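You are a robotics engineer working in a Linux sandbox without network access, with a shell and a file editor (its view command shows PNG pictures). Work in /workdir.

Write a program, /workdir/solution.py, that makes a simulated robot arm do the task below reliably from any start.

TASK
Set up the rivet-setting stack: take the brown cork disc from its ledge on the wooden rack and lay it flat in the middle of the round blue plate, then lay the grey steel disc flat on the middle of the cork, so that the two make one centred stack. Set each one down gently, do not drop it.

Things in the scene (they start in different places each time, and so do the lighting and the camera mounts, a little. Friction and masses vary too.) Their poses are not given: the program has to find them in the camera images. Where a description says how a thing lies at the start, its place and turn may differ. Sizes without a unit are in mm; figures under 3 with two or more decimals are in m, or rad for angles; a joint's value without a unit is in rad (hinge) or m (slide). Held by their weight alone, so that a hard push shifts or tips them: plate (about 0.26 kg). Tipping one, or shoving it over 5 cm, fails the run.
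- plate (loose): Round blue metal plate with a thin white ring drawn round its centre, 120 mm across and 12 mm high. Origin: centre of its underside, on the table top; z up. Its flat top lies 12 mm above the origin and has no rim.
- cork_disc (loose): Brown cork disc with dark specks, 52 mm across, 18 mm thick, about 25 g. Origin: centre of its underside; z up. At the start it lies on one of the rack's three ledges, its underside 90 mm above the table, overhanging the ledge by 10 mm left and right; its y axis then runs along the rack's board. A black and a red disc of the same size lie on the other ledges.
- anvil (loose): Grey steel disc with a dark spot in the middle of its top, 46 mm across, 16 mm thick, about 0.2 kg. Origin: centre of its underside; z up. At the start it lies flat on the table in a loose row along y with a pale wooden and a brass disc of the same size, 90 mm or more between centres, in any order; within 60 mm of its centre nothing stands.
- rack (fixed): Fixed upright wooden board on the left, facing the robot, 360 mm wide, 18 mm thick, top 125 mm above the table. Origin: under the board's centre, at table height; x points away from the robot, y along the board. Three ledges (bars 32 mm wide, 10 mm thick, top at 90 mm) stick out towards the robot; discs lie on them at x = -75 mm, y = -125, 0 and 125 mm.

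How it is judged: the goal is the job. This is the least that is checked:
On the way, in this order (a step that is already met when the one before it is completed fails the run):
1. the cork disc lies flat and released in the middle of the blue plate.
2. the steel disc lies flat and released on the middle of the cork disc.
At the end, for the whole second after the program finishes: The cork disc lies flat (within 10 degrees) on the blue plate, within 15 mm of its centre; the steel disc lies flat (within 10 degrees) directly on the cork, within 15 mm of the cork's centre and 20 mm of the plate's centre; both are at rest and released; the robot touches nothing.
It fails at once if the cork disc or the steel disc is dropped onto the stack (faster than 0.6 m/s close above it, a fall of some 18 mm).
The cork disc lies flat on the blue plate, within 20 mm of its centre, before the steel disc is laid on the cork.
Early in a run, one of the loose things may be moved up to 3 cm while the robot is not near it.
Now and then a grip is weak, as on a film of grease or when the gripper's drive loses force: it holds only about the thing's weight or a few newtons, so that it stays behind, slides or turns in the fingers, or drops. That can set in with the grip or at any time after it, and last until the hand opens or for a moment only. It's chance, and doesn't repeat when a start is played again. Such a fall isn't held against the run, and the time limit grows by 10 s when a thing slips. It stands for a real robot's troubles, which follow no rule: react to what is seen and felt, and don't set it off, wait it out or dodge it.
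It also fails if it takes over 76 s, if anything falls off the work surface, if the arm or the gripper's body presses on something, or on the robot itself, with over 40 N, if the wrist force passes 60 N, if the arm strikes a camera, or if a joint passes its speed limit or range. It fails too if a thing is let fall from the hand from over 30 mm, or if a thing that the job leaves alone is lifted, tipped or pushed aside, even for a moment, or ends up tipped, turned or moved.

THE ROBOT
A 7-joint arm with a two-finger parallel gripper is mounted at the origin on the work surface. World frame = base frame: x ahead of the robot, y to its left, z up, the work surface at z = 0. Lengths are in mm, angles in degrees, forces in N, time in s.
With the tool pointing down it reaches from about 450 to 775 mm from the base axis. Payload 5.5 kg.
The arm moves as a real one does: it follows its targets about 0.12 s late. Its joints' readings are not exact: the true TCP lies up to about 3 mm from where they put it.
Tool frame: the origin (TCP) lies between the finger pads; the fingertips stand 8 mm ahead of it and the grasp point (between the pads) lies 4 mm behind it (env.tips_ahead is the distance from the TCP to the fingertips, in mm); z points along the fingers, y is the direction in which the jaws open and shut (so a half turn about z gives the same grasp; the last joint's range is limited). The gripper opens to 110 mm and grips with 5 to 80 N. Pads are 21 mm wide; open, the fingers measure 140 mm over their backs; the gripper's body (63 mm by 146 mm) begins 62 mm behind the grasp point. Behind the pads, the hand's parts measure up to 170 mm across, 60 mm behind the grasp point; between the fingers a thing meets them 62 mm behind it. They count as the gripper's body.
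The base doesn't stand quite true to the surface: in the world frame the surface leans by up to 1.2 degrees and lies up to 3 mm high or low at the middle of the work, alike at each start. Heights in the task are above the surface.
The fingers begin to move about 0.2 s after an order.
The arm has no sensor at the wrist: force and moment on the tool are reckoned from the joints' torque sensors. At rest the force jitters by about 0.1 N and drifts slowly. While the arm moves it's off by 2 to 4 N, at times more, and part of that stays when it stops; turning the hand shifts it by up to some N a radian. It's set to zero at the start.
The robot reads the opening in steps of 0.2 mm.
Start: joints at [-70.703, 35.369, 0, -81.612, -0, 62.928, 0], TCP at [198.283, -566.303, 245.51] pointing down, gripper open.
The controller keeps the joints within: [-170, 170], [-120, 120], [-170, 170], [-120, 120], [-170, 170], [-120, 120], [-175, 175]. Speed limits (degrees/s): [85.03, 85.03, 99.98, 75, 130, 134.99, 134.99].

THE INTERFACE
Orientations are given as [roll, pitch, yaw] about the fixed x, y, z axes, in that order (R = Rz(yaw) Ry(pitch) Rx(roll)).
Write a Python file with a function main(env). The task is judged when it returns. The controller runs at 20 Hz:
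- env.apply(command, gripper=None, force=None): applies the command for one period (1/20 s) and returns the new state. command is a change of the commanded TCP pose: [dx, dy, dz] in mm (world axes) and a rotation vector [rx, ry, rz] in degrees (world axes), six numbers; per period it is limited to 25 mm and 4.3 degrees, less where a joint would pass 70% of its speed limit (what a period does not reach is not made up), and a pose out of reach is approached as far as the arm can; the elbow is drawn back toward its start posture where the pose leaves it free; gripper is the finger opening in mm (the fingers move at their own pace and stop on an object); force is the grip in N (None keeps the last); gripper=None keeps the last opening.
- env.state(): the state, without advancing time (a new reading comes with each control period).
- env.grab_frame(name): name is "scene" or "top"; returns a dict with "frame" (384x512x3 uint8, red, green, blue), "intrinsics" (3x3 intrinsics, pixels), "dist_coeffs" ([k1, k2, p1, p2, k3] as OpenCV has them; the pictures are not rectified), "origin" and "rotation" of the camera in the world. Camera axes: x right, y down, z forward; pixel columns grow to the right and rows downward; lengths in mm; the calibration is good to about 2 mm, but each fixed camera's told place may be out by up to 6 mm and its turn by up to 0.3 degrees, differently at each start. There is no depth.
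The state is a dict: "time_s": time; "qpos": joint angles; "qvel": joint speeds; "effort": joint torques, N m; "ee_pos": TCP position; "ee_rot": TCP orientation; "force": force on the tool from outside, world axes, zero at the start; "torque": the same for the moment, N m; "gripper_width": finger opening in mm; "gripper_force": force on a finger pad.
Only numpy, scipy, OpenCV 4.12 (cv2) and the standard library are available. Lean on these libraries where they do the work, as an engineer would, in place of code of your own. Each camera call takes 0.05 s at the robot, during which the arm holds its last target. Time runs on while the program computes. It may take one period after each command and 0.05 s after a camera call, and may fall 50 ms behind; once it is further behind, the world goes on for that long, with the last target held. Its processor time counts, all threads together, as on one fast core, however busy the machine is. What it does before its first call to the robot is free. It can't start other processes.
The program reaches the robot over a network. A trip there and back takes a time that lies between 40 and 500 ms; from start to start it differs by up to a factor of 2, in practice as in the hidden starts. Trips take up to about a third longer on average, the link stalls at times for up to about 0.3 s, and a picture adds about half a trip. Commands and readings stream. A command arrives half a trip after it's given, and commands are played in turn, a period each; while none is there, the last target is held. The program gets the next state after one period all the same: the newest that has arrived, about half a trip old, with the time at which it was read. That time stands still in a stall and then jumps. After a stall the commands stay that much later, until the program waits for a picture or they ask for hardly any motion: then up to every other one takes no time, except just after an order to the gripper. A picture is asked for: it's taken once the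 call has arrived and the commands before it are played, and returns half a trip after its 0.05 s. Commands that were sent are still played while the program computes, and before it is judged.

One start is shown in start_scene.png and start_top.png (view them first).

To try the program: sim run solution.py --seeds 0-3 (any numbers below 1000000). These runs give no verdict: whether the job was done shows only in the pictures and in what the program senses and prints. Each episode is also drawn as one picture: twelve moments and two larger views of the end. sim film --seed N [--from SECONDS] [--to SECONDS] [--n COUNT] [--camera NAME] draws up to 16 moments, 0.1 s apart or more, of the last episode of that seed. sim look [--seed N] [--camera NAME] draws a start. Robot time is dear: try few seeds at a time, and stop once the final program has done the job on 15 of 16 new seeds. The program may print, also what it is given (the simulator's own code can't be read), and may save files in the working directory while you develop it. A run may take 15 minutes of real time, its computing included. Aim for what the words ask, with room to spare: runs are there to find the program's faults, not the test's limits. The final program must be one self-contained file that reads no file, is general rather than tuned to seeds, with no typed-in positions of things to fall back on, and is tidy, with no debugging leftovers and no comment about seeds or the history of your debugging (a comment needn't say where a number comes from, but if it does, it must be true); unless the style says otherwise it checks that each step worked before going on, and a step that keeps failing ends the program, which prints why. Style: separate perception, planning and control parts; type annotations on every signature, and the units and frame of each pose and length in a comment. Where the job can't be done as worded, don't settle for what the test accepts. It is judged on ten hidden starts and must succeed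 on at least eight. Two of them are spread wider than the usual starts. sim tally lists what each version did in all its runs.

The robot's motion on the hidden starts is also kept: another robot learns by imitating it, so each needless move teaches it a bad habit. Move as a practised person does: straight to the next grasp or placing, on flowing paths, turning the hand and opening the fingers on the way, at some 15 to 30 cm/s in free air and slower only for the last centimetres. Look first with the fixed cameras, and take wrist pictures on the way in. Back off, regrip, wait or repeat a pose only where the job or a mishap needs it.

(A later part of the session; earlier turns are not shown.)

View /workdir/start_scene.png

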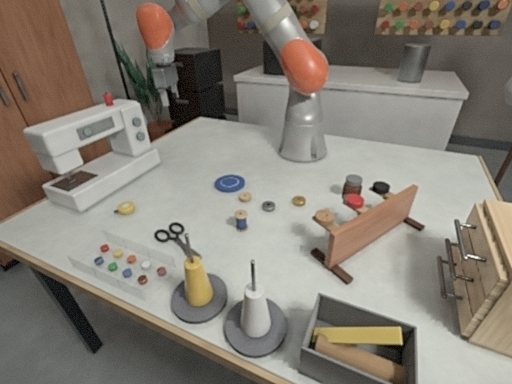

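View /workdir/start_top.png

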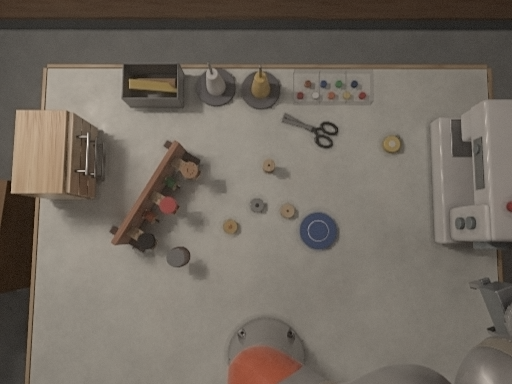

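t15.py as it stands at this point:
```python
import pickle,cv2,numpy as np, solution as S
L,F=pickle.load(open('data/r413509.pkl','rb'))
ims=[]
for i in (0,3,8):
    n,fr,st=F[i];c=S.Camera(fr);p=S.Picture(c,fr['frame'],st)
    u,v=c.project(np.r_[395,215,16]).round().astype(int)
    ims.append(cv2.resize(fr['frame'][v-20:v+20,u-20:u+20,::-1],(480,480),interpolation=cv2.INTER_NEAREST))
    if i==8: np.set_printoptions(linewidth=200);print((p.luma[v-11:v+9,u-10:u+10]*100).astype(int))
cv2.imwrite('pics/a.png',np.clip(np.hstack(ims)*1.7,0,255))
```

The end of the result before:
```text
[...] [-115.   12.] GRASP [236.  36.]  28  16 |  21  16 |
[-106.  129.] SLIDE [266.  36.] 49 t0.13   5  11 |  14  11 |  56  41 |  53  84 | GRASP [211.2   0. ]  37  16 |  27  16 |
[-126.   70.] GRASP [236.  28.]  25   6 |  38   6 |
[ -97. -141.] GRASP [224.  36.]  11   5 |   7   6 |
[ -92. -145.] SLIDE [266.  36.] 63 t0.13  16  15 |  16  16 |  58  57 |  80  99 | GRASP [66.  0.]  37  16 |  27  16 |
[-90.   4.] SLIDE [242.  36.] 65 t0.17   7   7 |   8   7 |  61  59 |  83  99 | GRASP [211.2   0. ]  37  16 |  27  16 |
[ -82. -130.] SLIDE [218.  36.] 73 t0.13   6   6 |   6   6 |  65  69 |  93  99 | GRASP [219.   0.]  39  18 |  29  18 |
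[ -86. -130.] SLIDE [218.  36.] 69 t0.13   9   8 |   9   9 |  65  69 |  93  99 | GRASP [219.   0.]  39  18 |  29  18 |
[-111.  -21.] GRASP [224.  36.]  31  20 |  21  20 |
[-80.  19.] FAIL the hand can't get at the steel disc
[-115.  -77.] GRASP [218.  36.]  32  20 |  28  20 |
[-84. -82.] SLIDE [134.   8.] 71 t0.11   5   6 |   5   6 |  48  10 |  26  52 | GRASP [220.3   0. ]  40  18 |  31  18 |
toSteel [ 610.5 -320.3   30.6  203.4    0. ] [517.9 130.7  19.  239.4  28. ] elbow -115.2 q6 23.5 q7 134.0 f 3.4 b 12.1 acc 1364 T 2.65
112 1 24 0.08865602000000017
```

```bash
cd /workdir && md5sum solution.py; sim run solution.py --seeds 204 | grep -v printed
```

```text
8f02db016c8f31194b3d7c9308a5bd02  solution.py
seed 204: ran (29.88 s, 0.17 s of it while the program computed)
  peaks (forces smoothed over 0.04 s; joint_speed as a share of its limit): {'wrist_N': 20.41, 'joint_speed': 0.54}
      7.9 s  laid the cork disc on the plate
      8.5 s  sliding the steel disc out from under the rack
     27.3 s  laid the steel disc on the cork disc
     28.5 s  the stack stands
seed 204 drawn, picture: /workdir/pics/film_66_204.png
1 run
```

View /workdir/pics/film_66_204.png

```bash
cd /workdir && sim run solution.py --seeds 208-211 | grep -v "printed" | sed 's/(forces.*limit)//'
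```

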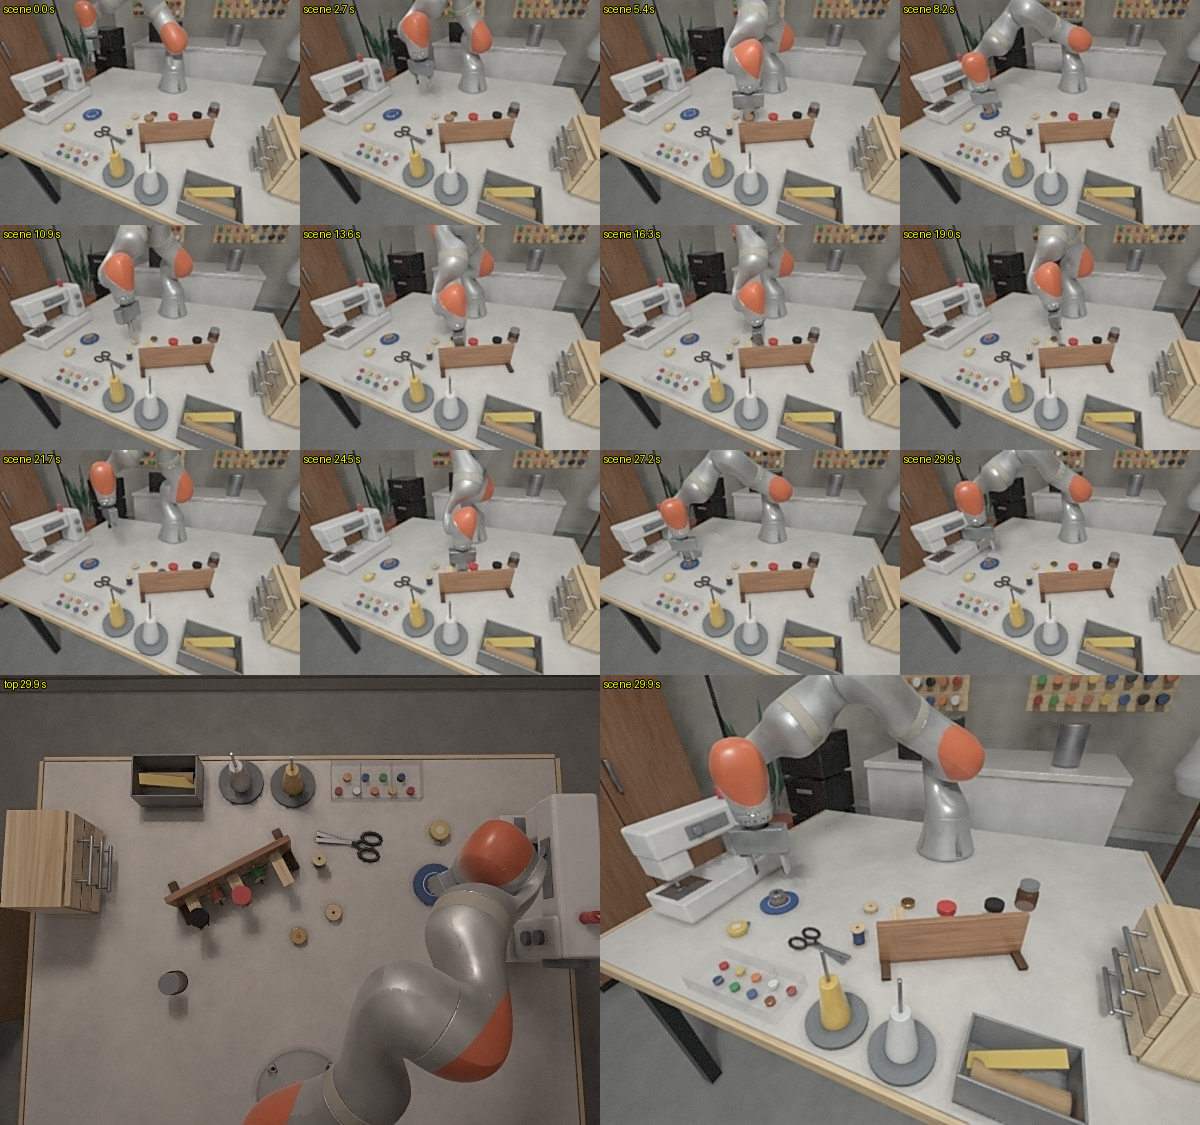

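```text
seed 208: ran (18.87 s, 0.1 s of it while the program computed)
  peaks : {'wrist_N': 31.04, 'joint_speed': 0.39}
      9.5 s  laid the cork disc on the plate
     16.1 s  laid the steel disc on the cork disc
     17.5 s  the stack stands
seed 209: ran (17.12 s, 0.09 s of it while the program computed)
  peaks : {'wrist_N': 24.86, 'joint_speed': 0.4}
      8.6 s  laid the cork disc on the plate
     14.4 s  laid the steel disc on the cork disc
     15.7 s  the stack stands
seed 210: ran (17.77 s, 0.09 s of it while the program computed)
  peaks : {'wrist_N': 21.3, 'joint_speed': 0.51}
      9.9 s  laid the cork disc on the plate
     15.1 s  laid the steel disc on the cork disc
     16.4 s  the stack stands
seed 211: ran (17.99 s, 0.11 s of it while the program computed)
  peaks : {'wrist_N': 25.69, 'joint_speed': 0.41}
      8.8 s  laid the cork disc on the plate
     15.2 s  laid the steel disc on the cork disc
     16.6 s  the stack stands
seed 208 drawn, picture: /workdir/pics/film_70_208.png
seed 209 drawn, picture: /workdir/pics/film_70_209.png
seed 210 drawn, picture: /workdir/pics/film_70_210.png
seed 211 drawn, picture: /workdir/pics/film_70_211.png
4 run
```

```bash
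cd /workdir && sim run solution.py --seeds 212-217 | grep -v "printed" | sed 's/(forces.*limit)//'
```

```text
seed 212: ran (18.77 s, 0.09 s of it while the program computed)
  peaks : {'wrist_N': 22.59, 'joint_speed': 0.39}
      9.5 s  laid the cork disc on the plate
     15.8 s  laid the steel disc on the cork disc
     17.4 s  the stack stands
seed 213: ran (18.74 s, 0.08 s of it while the program computed)
  peaks : {'wrist_N': 21.19, 'joint_speed': 0.43}
     10.1 s  laid the cork disc on the plate
     16.0 s  laid the steel disc on the cork disc
     17.4 s  the stack stands
seed 214: ran (19.32 s, 0.08 s of it while the program computed)
  peaks : {'wrist_N': 29.53, 'joint_speed': 0.43}
     11.2 s  no contact felt under the cork disc; the cameras will decide
     11.3 s  laid the cork disc on the plate
     16.5 s  laid the steel disc on the cork disc
     18.0 s  the stack stands
seed 215: ran (29.22 s, 0.16 s of it while the program computed)
  peaks : {'wrist_N': 28.74, 'joint_speed': 0.48}
      9.4 s  laid the cork disc on the plate
     15.9 s  laid the steel disc aside
     26.4 s  laid the steel disc on the cork disc
     27.8 s  the stack stands
seed 216: ran (22.97 s, 0.07 s of it while the program computed)
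  peaks : {'wrist_N': 25.3, 'joint_speed': 0.55}
      9.2 s  laid the cork disc on the plate
     12.7 s  the steel disc slipped from the fingers
     20.2 s  laid the steel disc on the cork disc
     21.6 s  the stack stands
seed 217: ran (15.98 s, 0.12 s of it while the program computed)
  peaks : {'wrist_N': 28.79, 'joint_speed': 0.41}
      7.9 s  laid the cork disc on the plate
     13.2 s  laid the steel disc on the cork disc
     14.6 s  the stack stands
seed 212 drawn, picture: /workdir/pics/film_76_212.png
seed 213 drawn, picture: /workdir/pics/film_76_213.png
seed 214 drawn, picture: /workdir/pics/film_76_214.png
seed 215 drawn, picture: /workdir/pics/film_76_215.png
seed 216 drawn, picture: /workdir/pics/film_76_216.png
seed 217 drawn, picture: /workdir/pics/film_76_217.png
6 run
```

```bash
cd /workdir && sim run solution.py --seeds 218-223 | grep -v "printed" | sed 's/(forces.*limit)//'
cat > ends.py <<'E'
import cv2,glob,sys,numpy as np
ims=[]
for s in range(208,224):
    f=sorted(glob.glob(f'pics/film_*_{s}.png'))[-1];im=cv2.imread(f);sc=im[675:,600:].astype(np.float32)
    b=cv2.blur(np.clip(sc[...,0]-sc[...,2],0,40),(35,19));b[:170]=0;b[:,330:]=0;v,u=np.unravel_index(b.argmax(),b.shape)
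    c=cv2.resize(sc[v-45:v+27,u-36:u+36].astype('uint8'),(396,396),interpolation=cv2.INTER_CUBIC);cv2.putText(c,str(s),(4,22),0,.8,(0,0,255),2);ims.append(c)
cv2.imwrite('pics/a.png',np.vstack([np.hstack(ims[i:i+4]) for i in range(0,16,4)]))
E
python3 ends.py
```

View /workdir/pics/a.png

View /workdir/pics/film_76_215.png

```text
seed 218: ran (15.64 s, 0.09 s of it while the program computed)
  peaks : {'wrist_N': 21.86, 'joint_speed': 0.55}
      7.8 s  laid the cork disc on the plate
     13.0 s  laid the steel disc on the cork disc
     14.3 s  the stack stands
seed 219: ran (17.32 s, 0.08 s of it while the program computed)
  peaks : {'wrist_N': 22.23, 'joint_speed': 0.54}
      9.5 s  laid the cork disc on the plate
     14.7 s  laid the steel disc on the cork disc
     16.0 s  the stack stands
seed 220: ran (19.38 s, 0.09 s of it while the program computed)
  peaks : {'wrist_N': 28.29, 'joint_speed': 0.46}
     10.2 s  no contact felt under the cork disc; the cameras will decide
     10.2 s  laid the cork disc on the plate
     16.7 s  laid the steel disc on the cork disc
     18.0 s  the stack stands
seed 221: ran (18.94 s, 0.07 s of it while the program computed)
  peaks : {'wrist_N': 22.44, 'joint_speed': 0.45}
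      9.0 s  laid the cork disc on the plate
     16.2 s  laid the steel disc on the cork disc
     17.6 s  the stack stands
seed 222: ran (16.47 s, 0.07 s of it while the program computed)
  peaks : {'wrist_N': 22.34, 'joint_speed': 0.54}
      8.2 s  laid the cork disc on the plate
     13.4 s  laid the steel disc on the cork disc
     15.1 s  the stack stands
seed 223: ran (17.52 s, 0.07 s of it while the program computed)
  peaks : {'wrist_N': 29.49, 'joint_speed': 0.41}
      8.6 s  laid the cork disc on the plate
     14.5 s  laid the steel disc on the cork disc
     16.1 s  the stack stands
seed 218 drawn, picture: /workdir/pics/film_82_218.png
seed 219 drawn, picture: /workdir/pics/film_82_219.png
seed 220 drawn, picture: /workdir/pics/film_82_220.png
seed 221 drawn, picture: /workdir/pics/film_82_221.png
seed 222 drawn, picture: /workdir/pics/film_82_222.png
seed 223 drawn, picture: /workdir/pics/film_82_223.png
6 run
```

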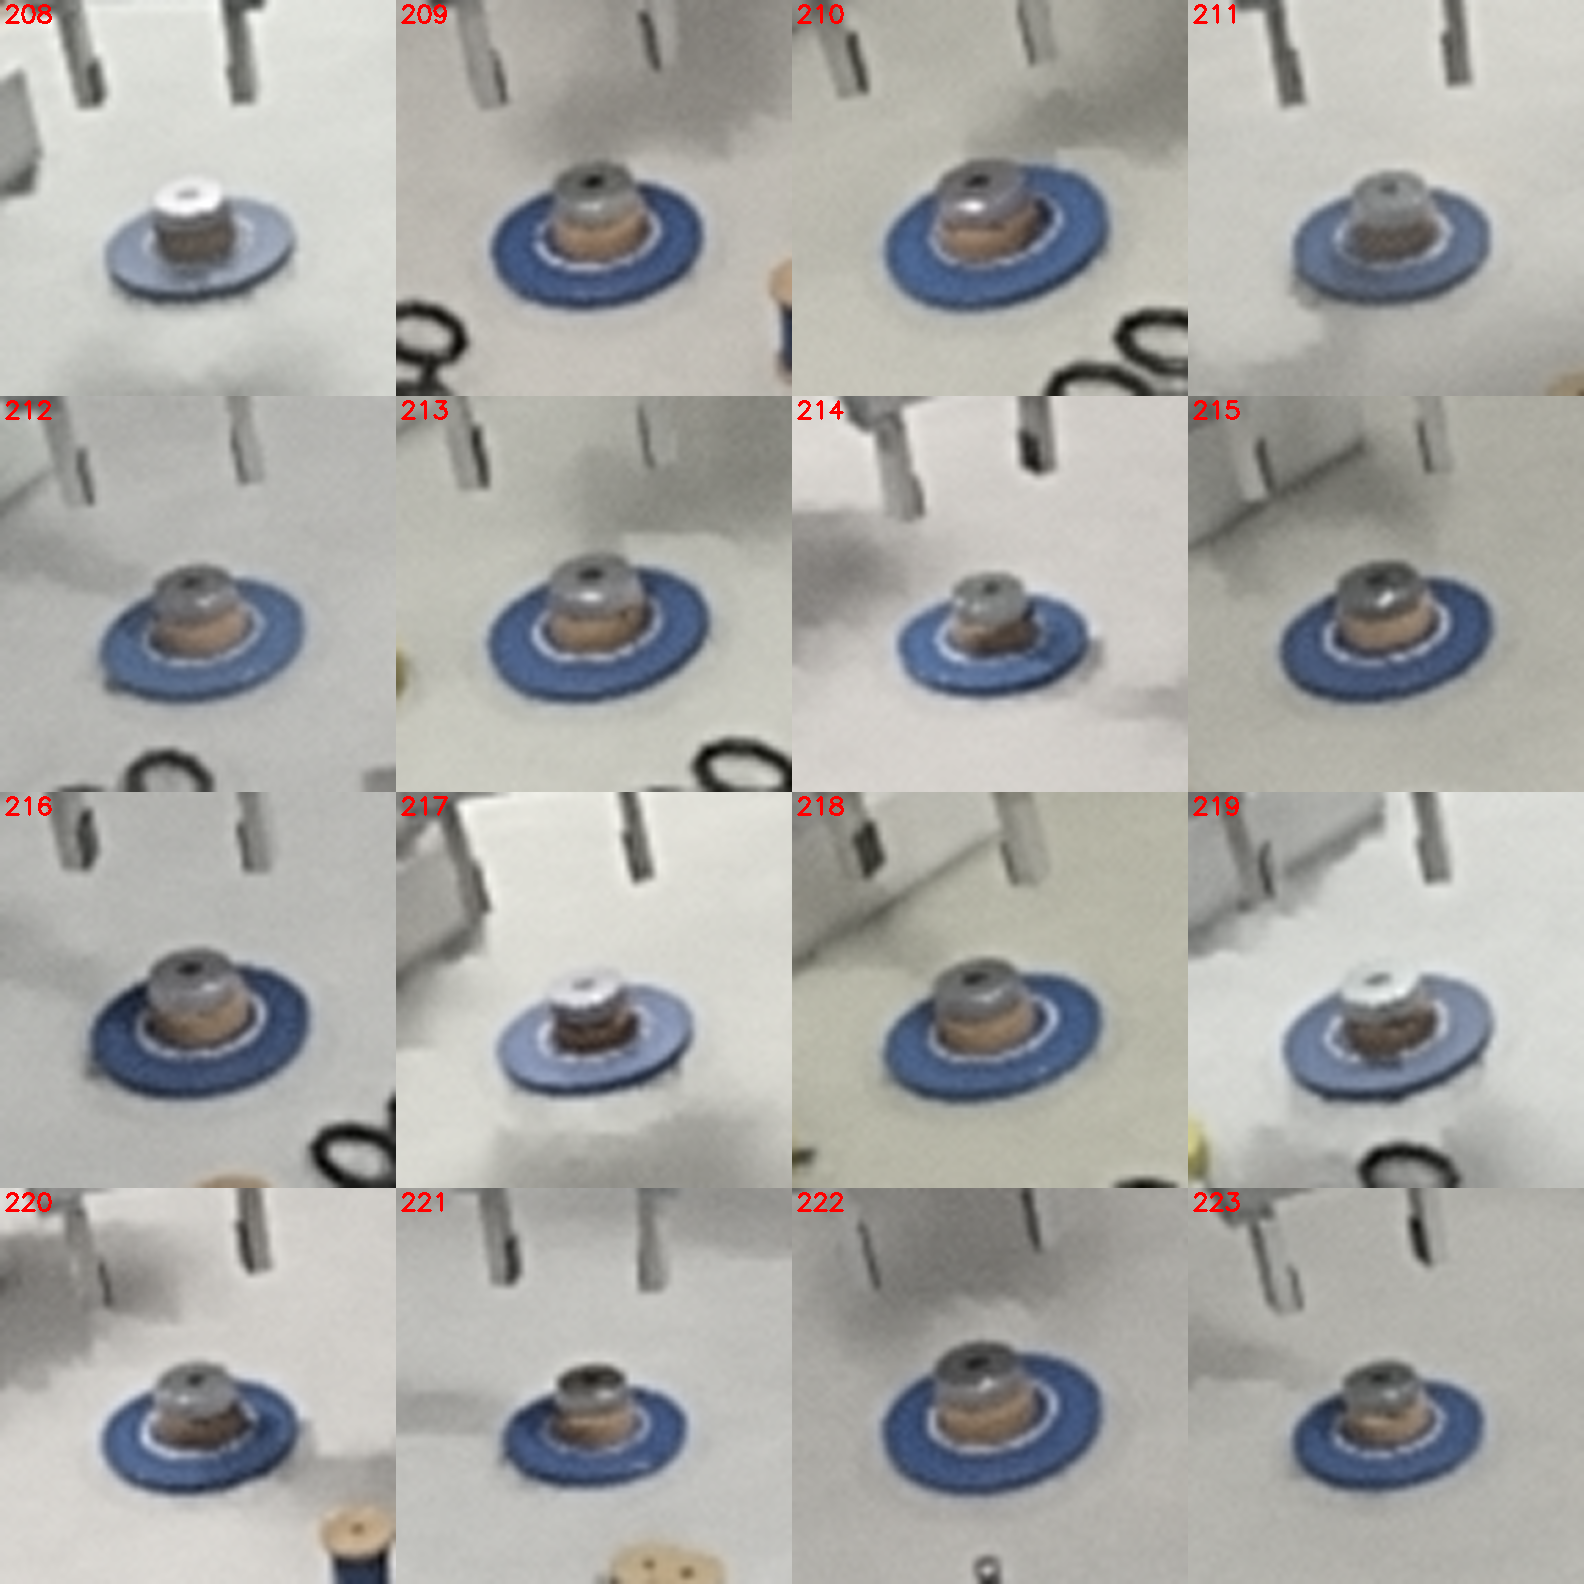

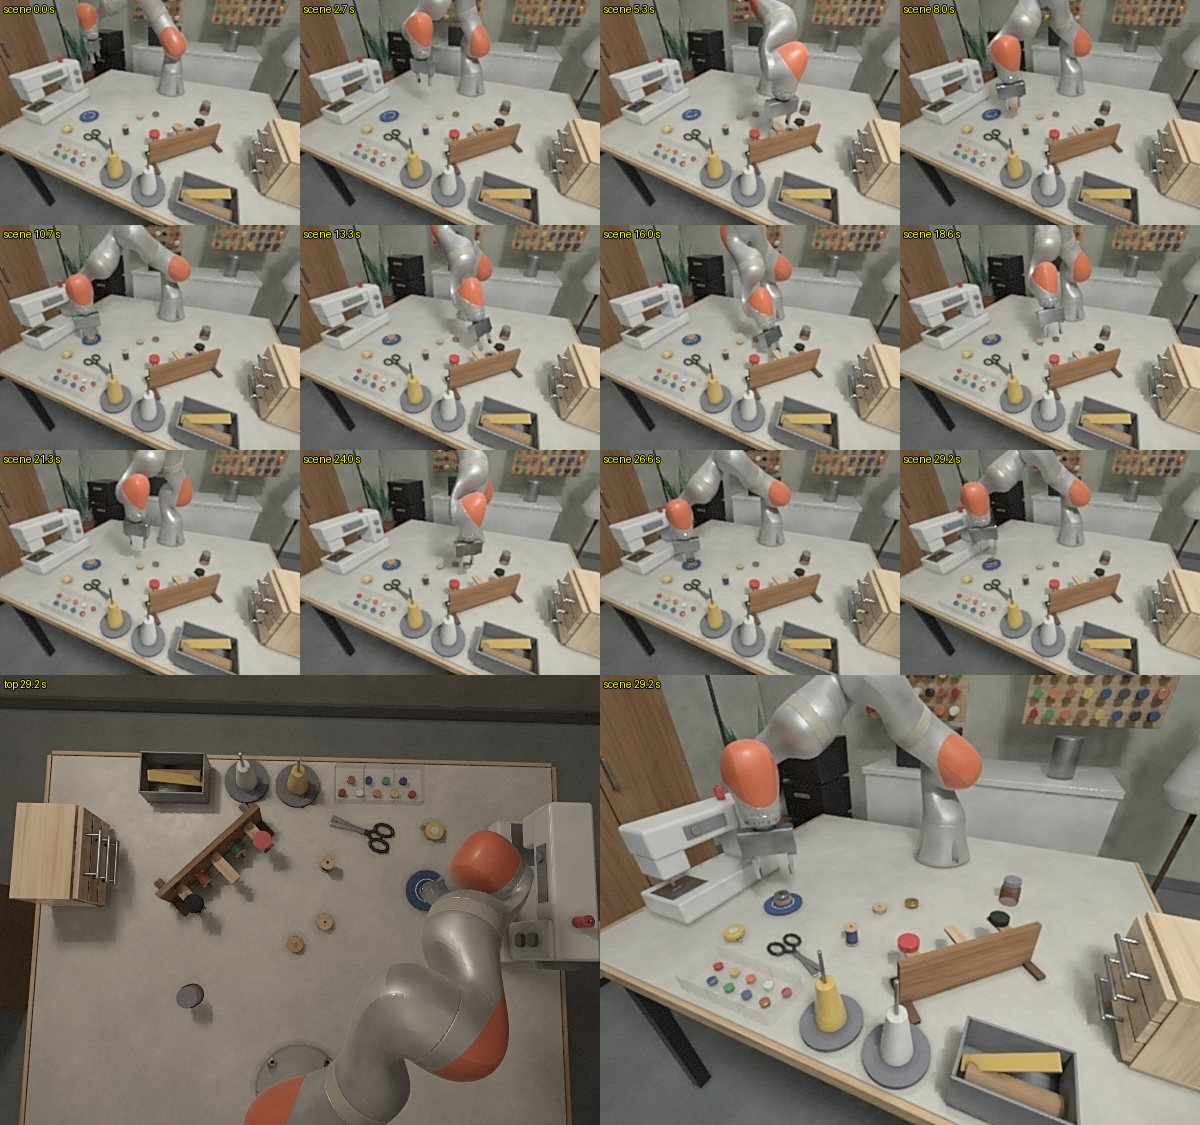

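```bash
cd /workdir && cat > by.py <<'E'
import cv2,glob,numpy as np
ims=[]
for s in range(208,224):
    im=cv2.imread(sorted(glob.glob(f'pics/film_*_{s}.png'))[-1]);a=im[:225,:300];b=im[450:675,900:]
    d=np.clip(cv2.absdiff(cv2.GaussianBlur(a,(3,3),0),cv2.GaussianBlur(b,(3,3),0)).astype(int)*3+a*.25,0,255).astype('uint8')[85:175,50:240]
    c=cv2.resize(d,None,fx=2.4,fy=2.4,interpolation=cv2.INTER_CUBIC);cv2.putText(c,str(s),(4,205),0,.7,(0,0,255),2);ims.append(c)
cv2.imwrite('pics/a.png',np.vstack([np.hstack(ims[i:i+4]) for i in range(0,16,4)]))
E
python3 by.py; sim film --seed 214 --from 9 --to 12 --n 8 --camera scene; sim film --seed 220 --from 8 --to 11 --n 8 --camera scene; sim tally | tail -15; md5sum solution.py; awk 'length>100' solution.py; grep -n -i "seed\|debug\|open(\|pickle" solution.py; wc -l solution.py
```

View /workdir/pics/a.png

```text
picture: /workdir/pics/part_1_214.png
picture: /workdir/pics/part_2_220.png
versions 1-7: 28 runs
version 8, dev.py: 3 runs, on seeds 11-13; peak wrist force 31 N, highest fall 75 mm, largest shift of a thing to be left alone 0 mm
version 9, dev.py: 3 runs, on seeds 14-16; peak wrist force 28 N, highest fall 50 mm, largest shift of a thing to be left alone 0 mm
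version 10, dev.py: 4 runs, on seeds 10,14,17-18; peak wrist force 30 N, highest fall 0 mm, largest shift of a thing to be left alone 7 mm
version 11, dev.py: 3 runs, on seeds 18-20; peak wrist force 87 N, highest fall 34 mm, largest shift of a thing to be left alone 0 mm
version 12, solution.py: 8 runs, on seeds 100-107; peak wrist force 29 N, highest fall 0 mm, largest shift of a thing to be left alone 0 mm
version 13, dev.py: 1 runs, on seeds 105; peak wrist force 24 N, highest fall 0 mm, largest shift of a thing to be left alone 0 mm
version 14, dev.py: 4 runs, on seeds 7-8,21,105; peak wrist force 27 N, highest fall 0 mm, largest shift of a thing to be left alone 0 mm
version 15, dev.py: 1 runs, on seeds 21; peak wrist force 16 N, highest fall 0 mm, largest shift of a thing to be left alone 0 mm
version 16, solution.py: 8 runs, on seeds 200-207; peak wrist force 29 N, highest fall 0 mm, largest shift of a thing to be left alone 0 mm
version 17, dev.py: 1 runs, on seeds 204; peak wrist force 18 N, highest fall 0 mm, largest shift of a thing to be left alone 0 mm
version 18, dev.py: 1 runs, on seeds 204; peak wrist force 20 N, highest fall 0 mm, largest shift of a thing to be left alone 0 mm
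version 19, solution.py as it stands: 17 runs, on seeds 204,208-223; peak wrist force 31 N, highest fall 0 mm, largest shift of a thing to be left alone 0 mm
8f02db016c8f31194b3d7c9308a5bd02  solution.py
874:    def wait_open(self) -> None:
967:            self.arm.wait_open()
1040:        self.arm.wait_open()
1093:            self.arm.wait_open()
1124 solution.py
```

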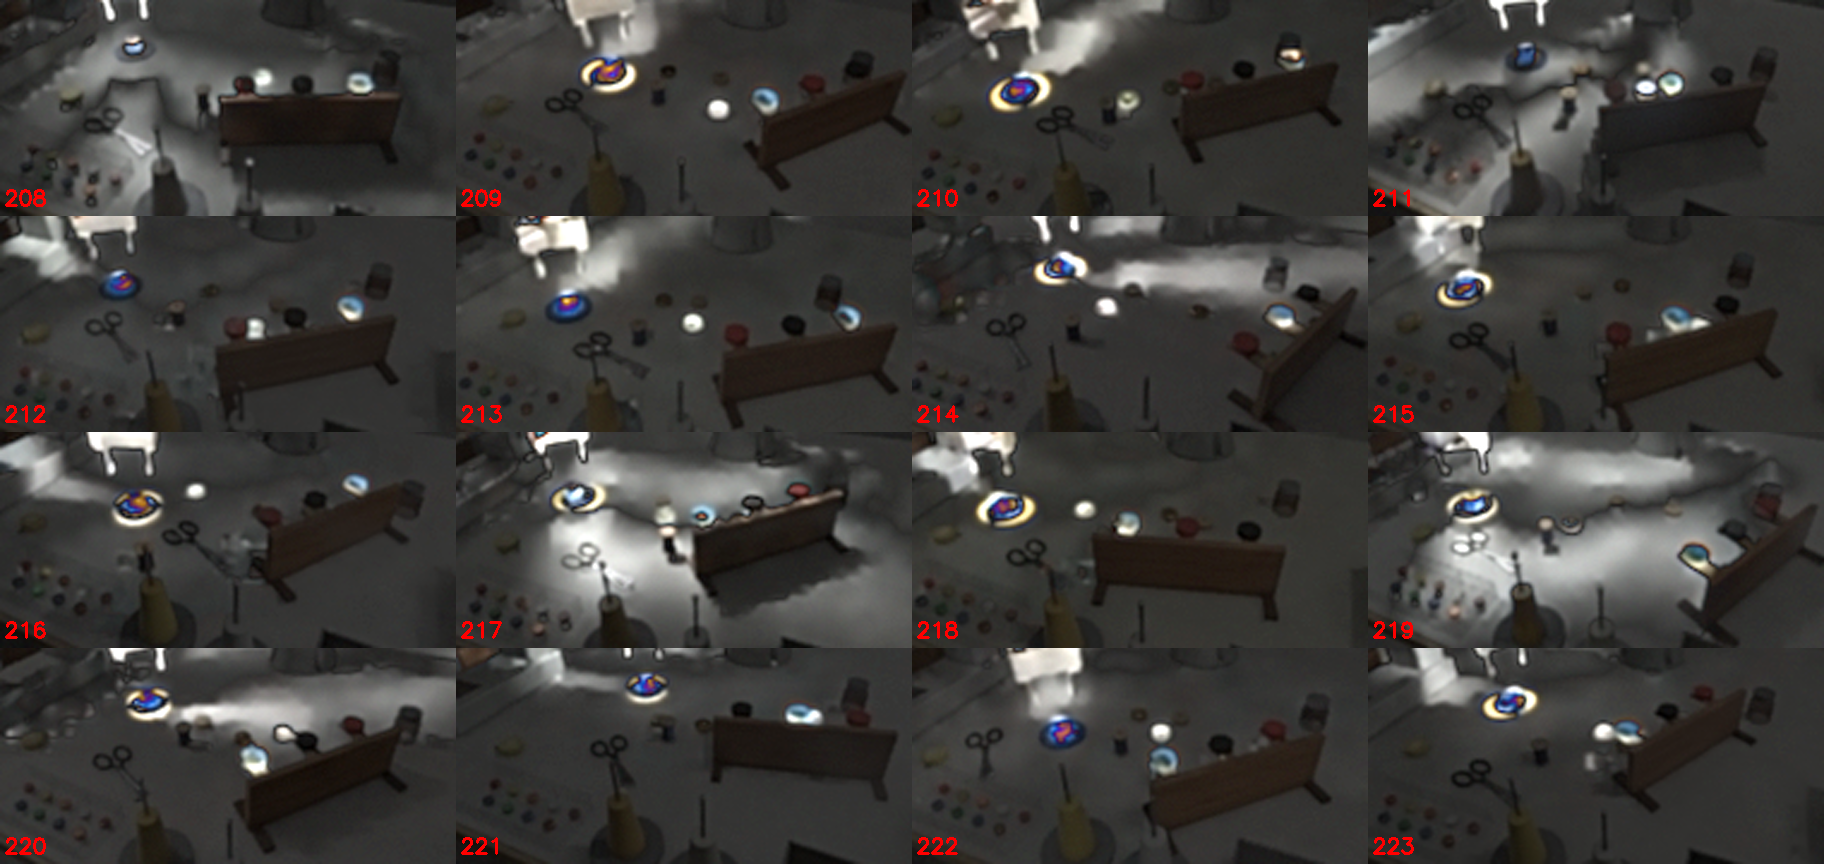

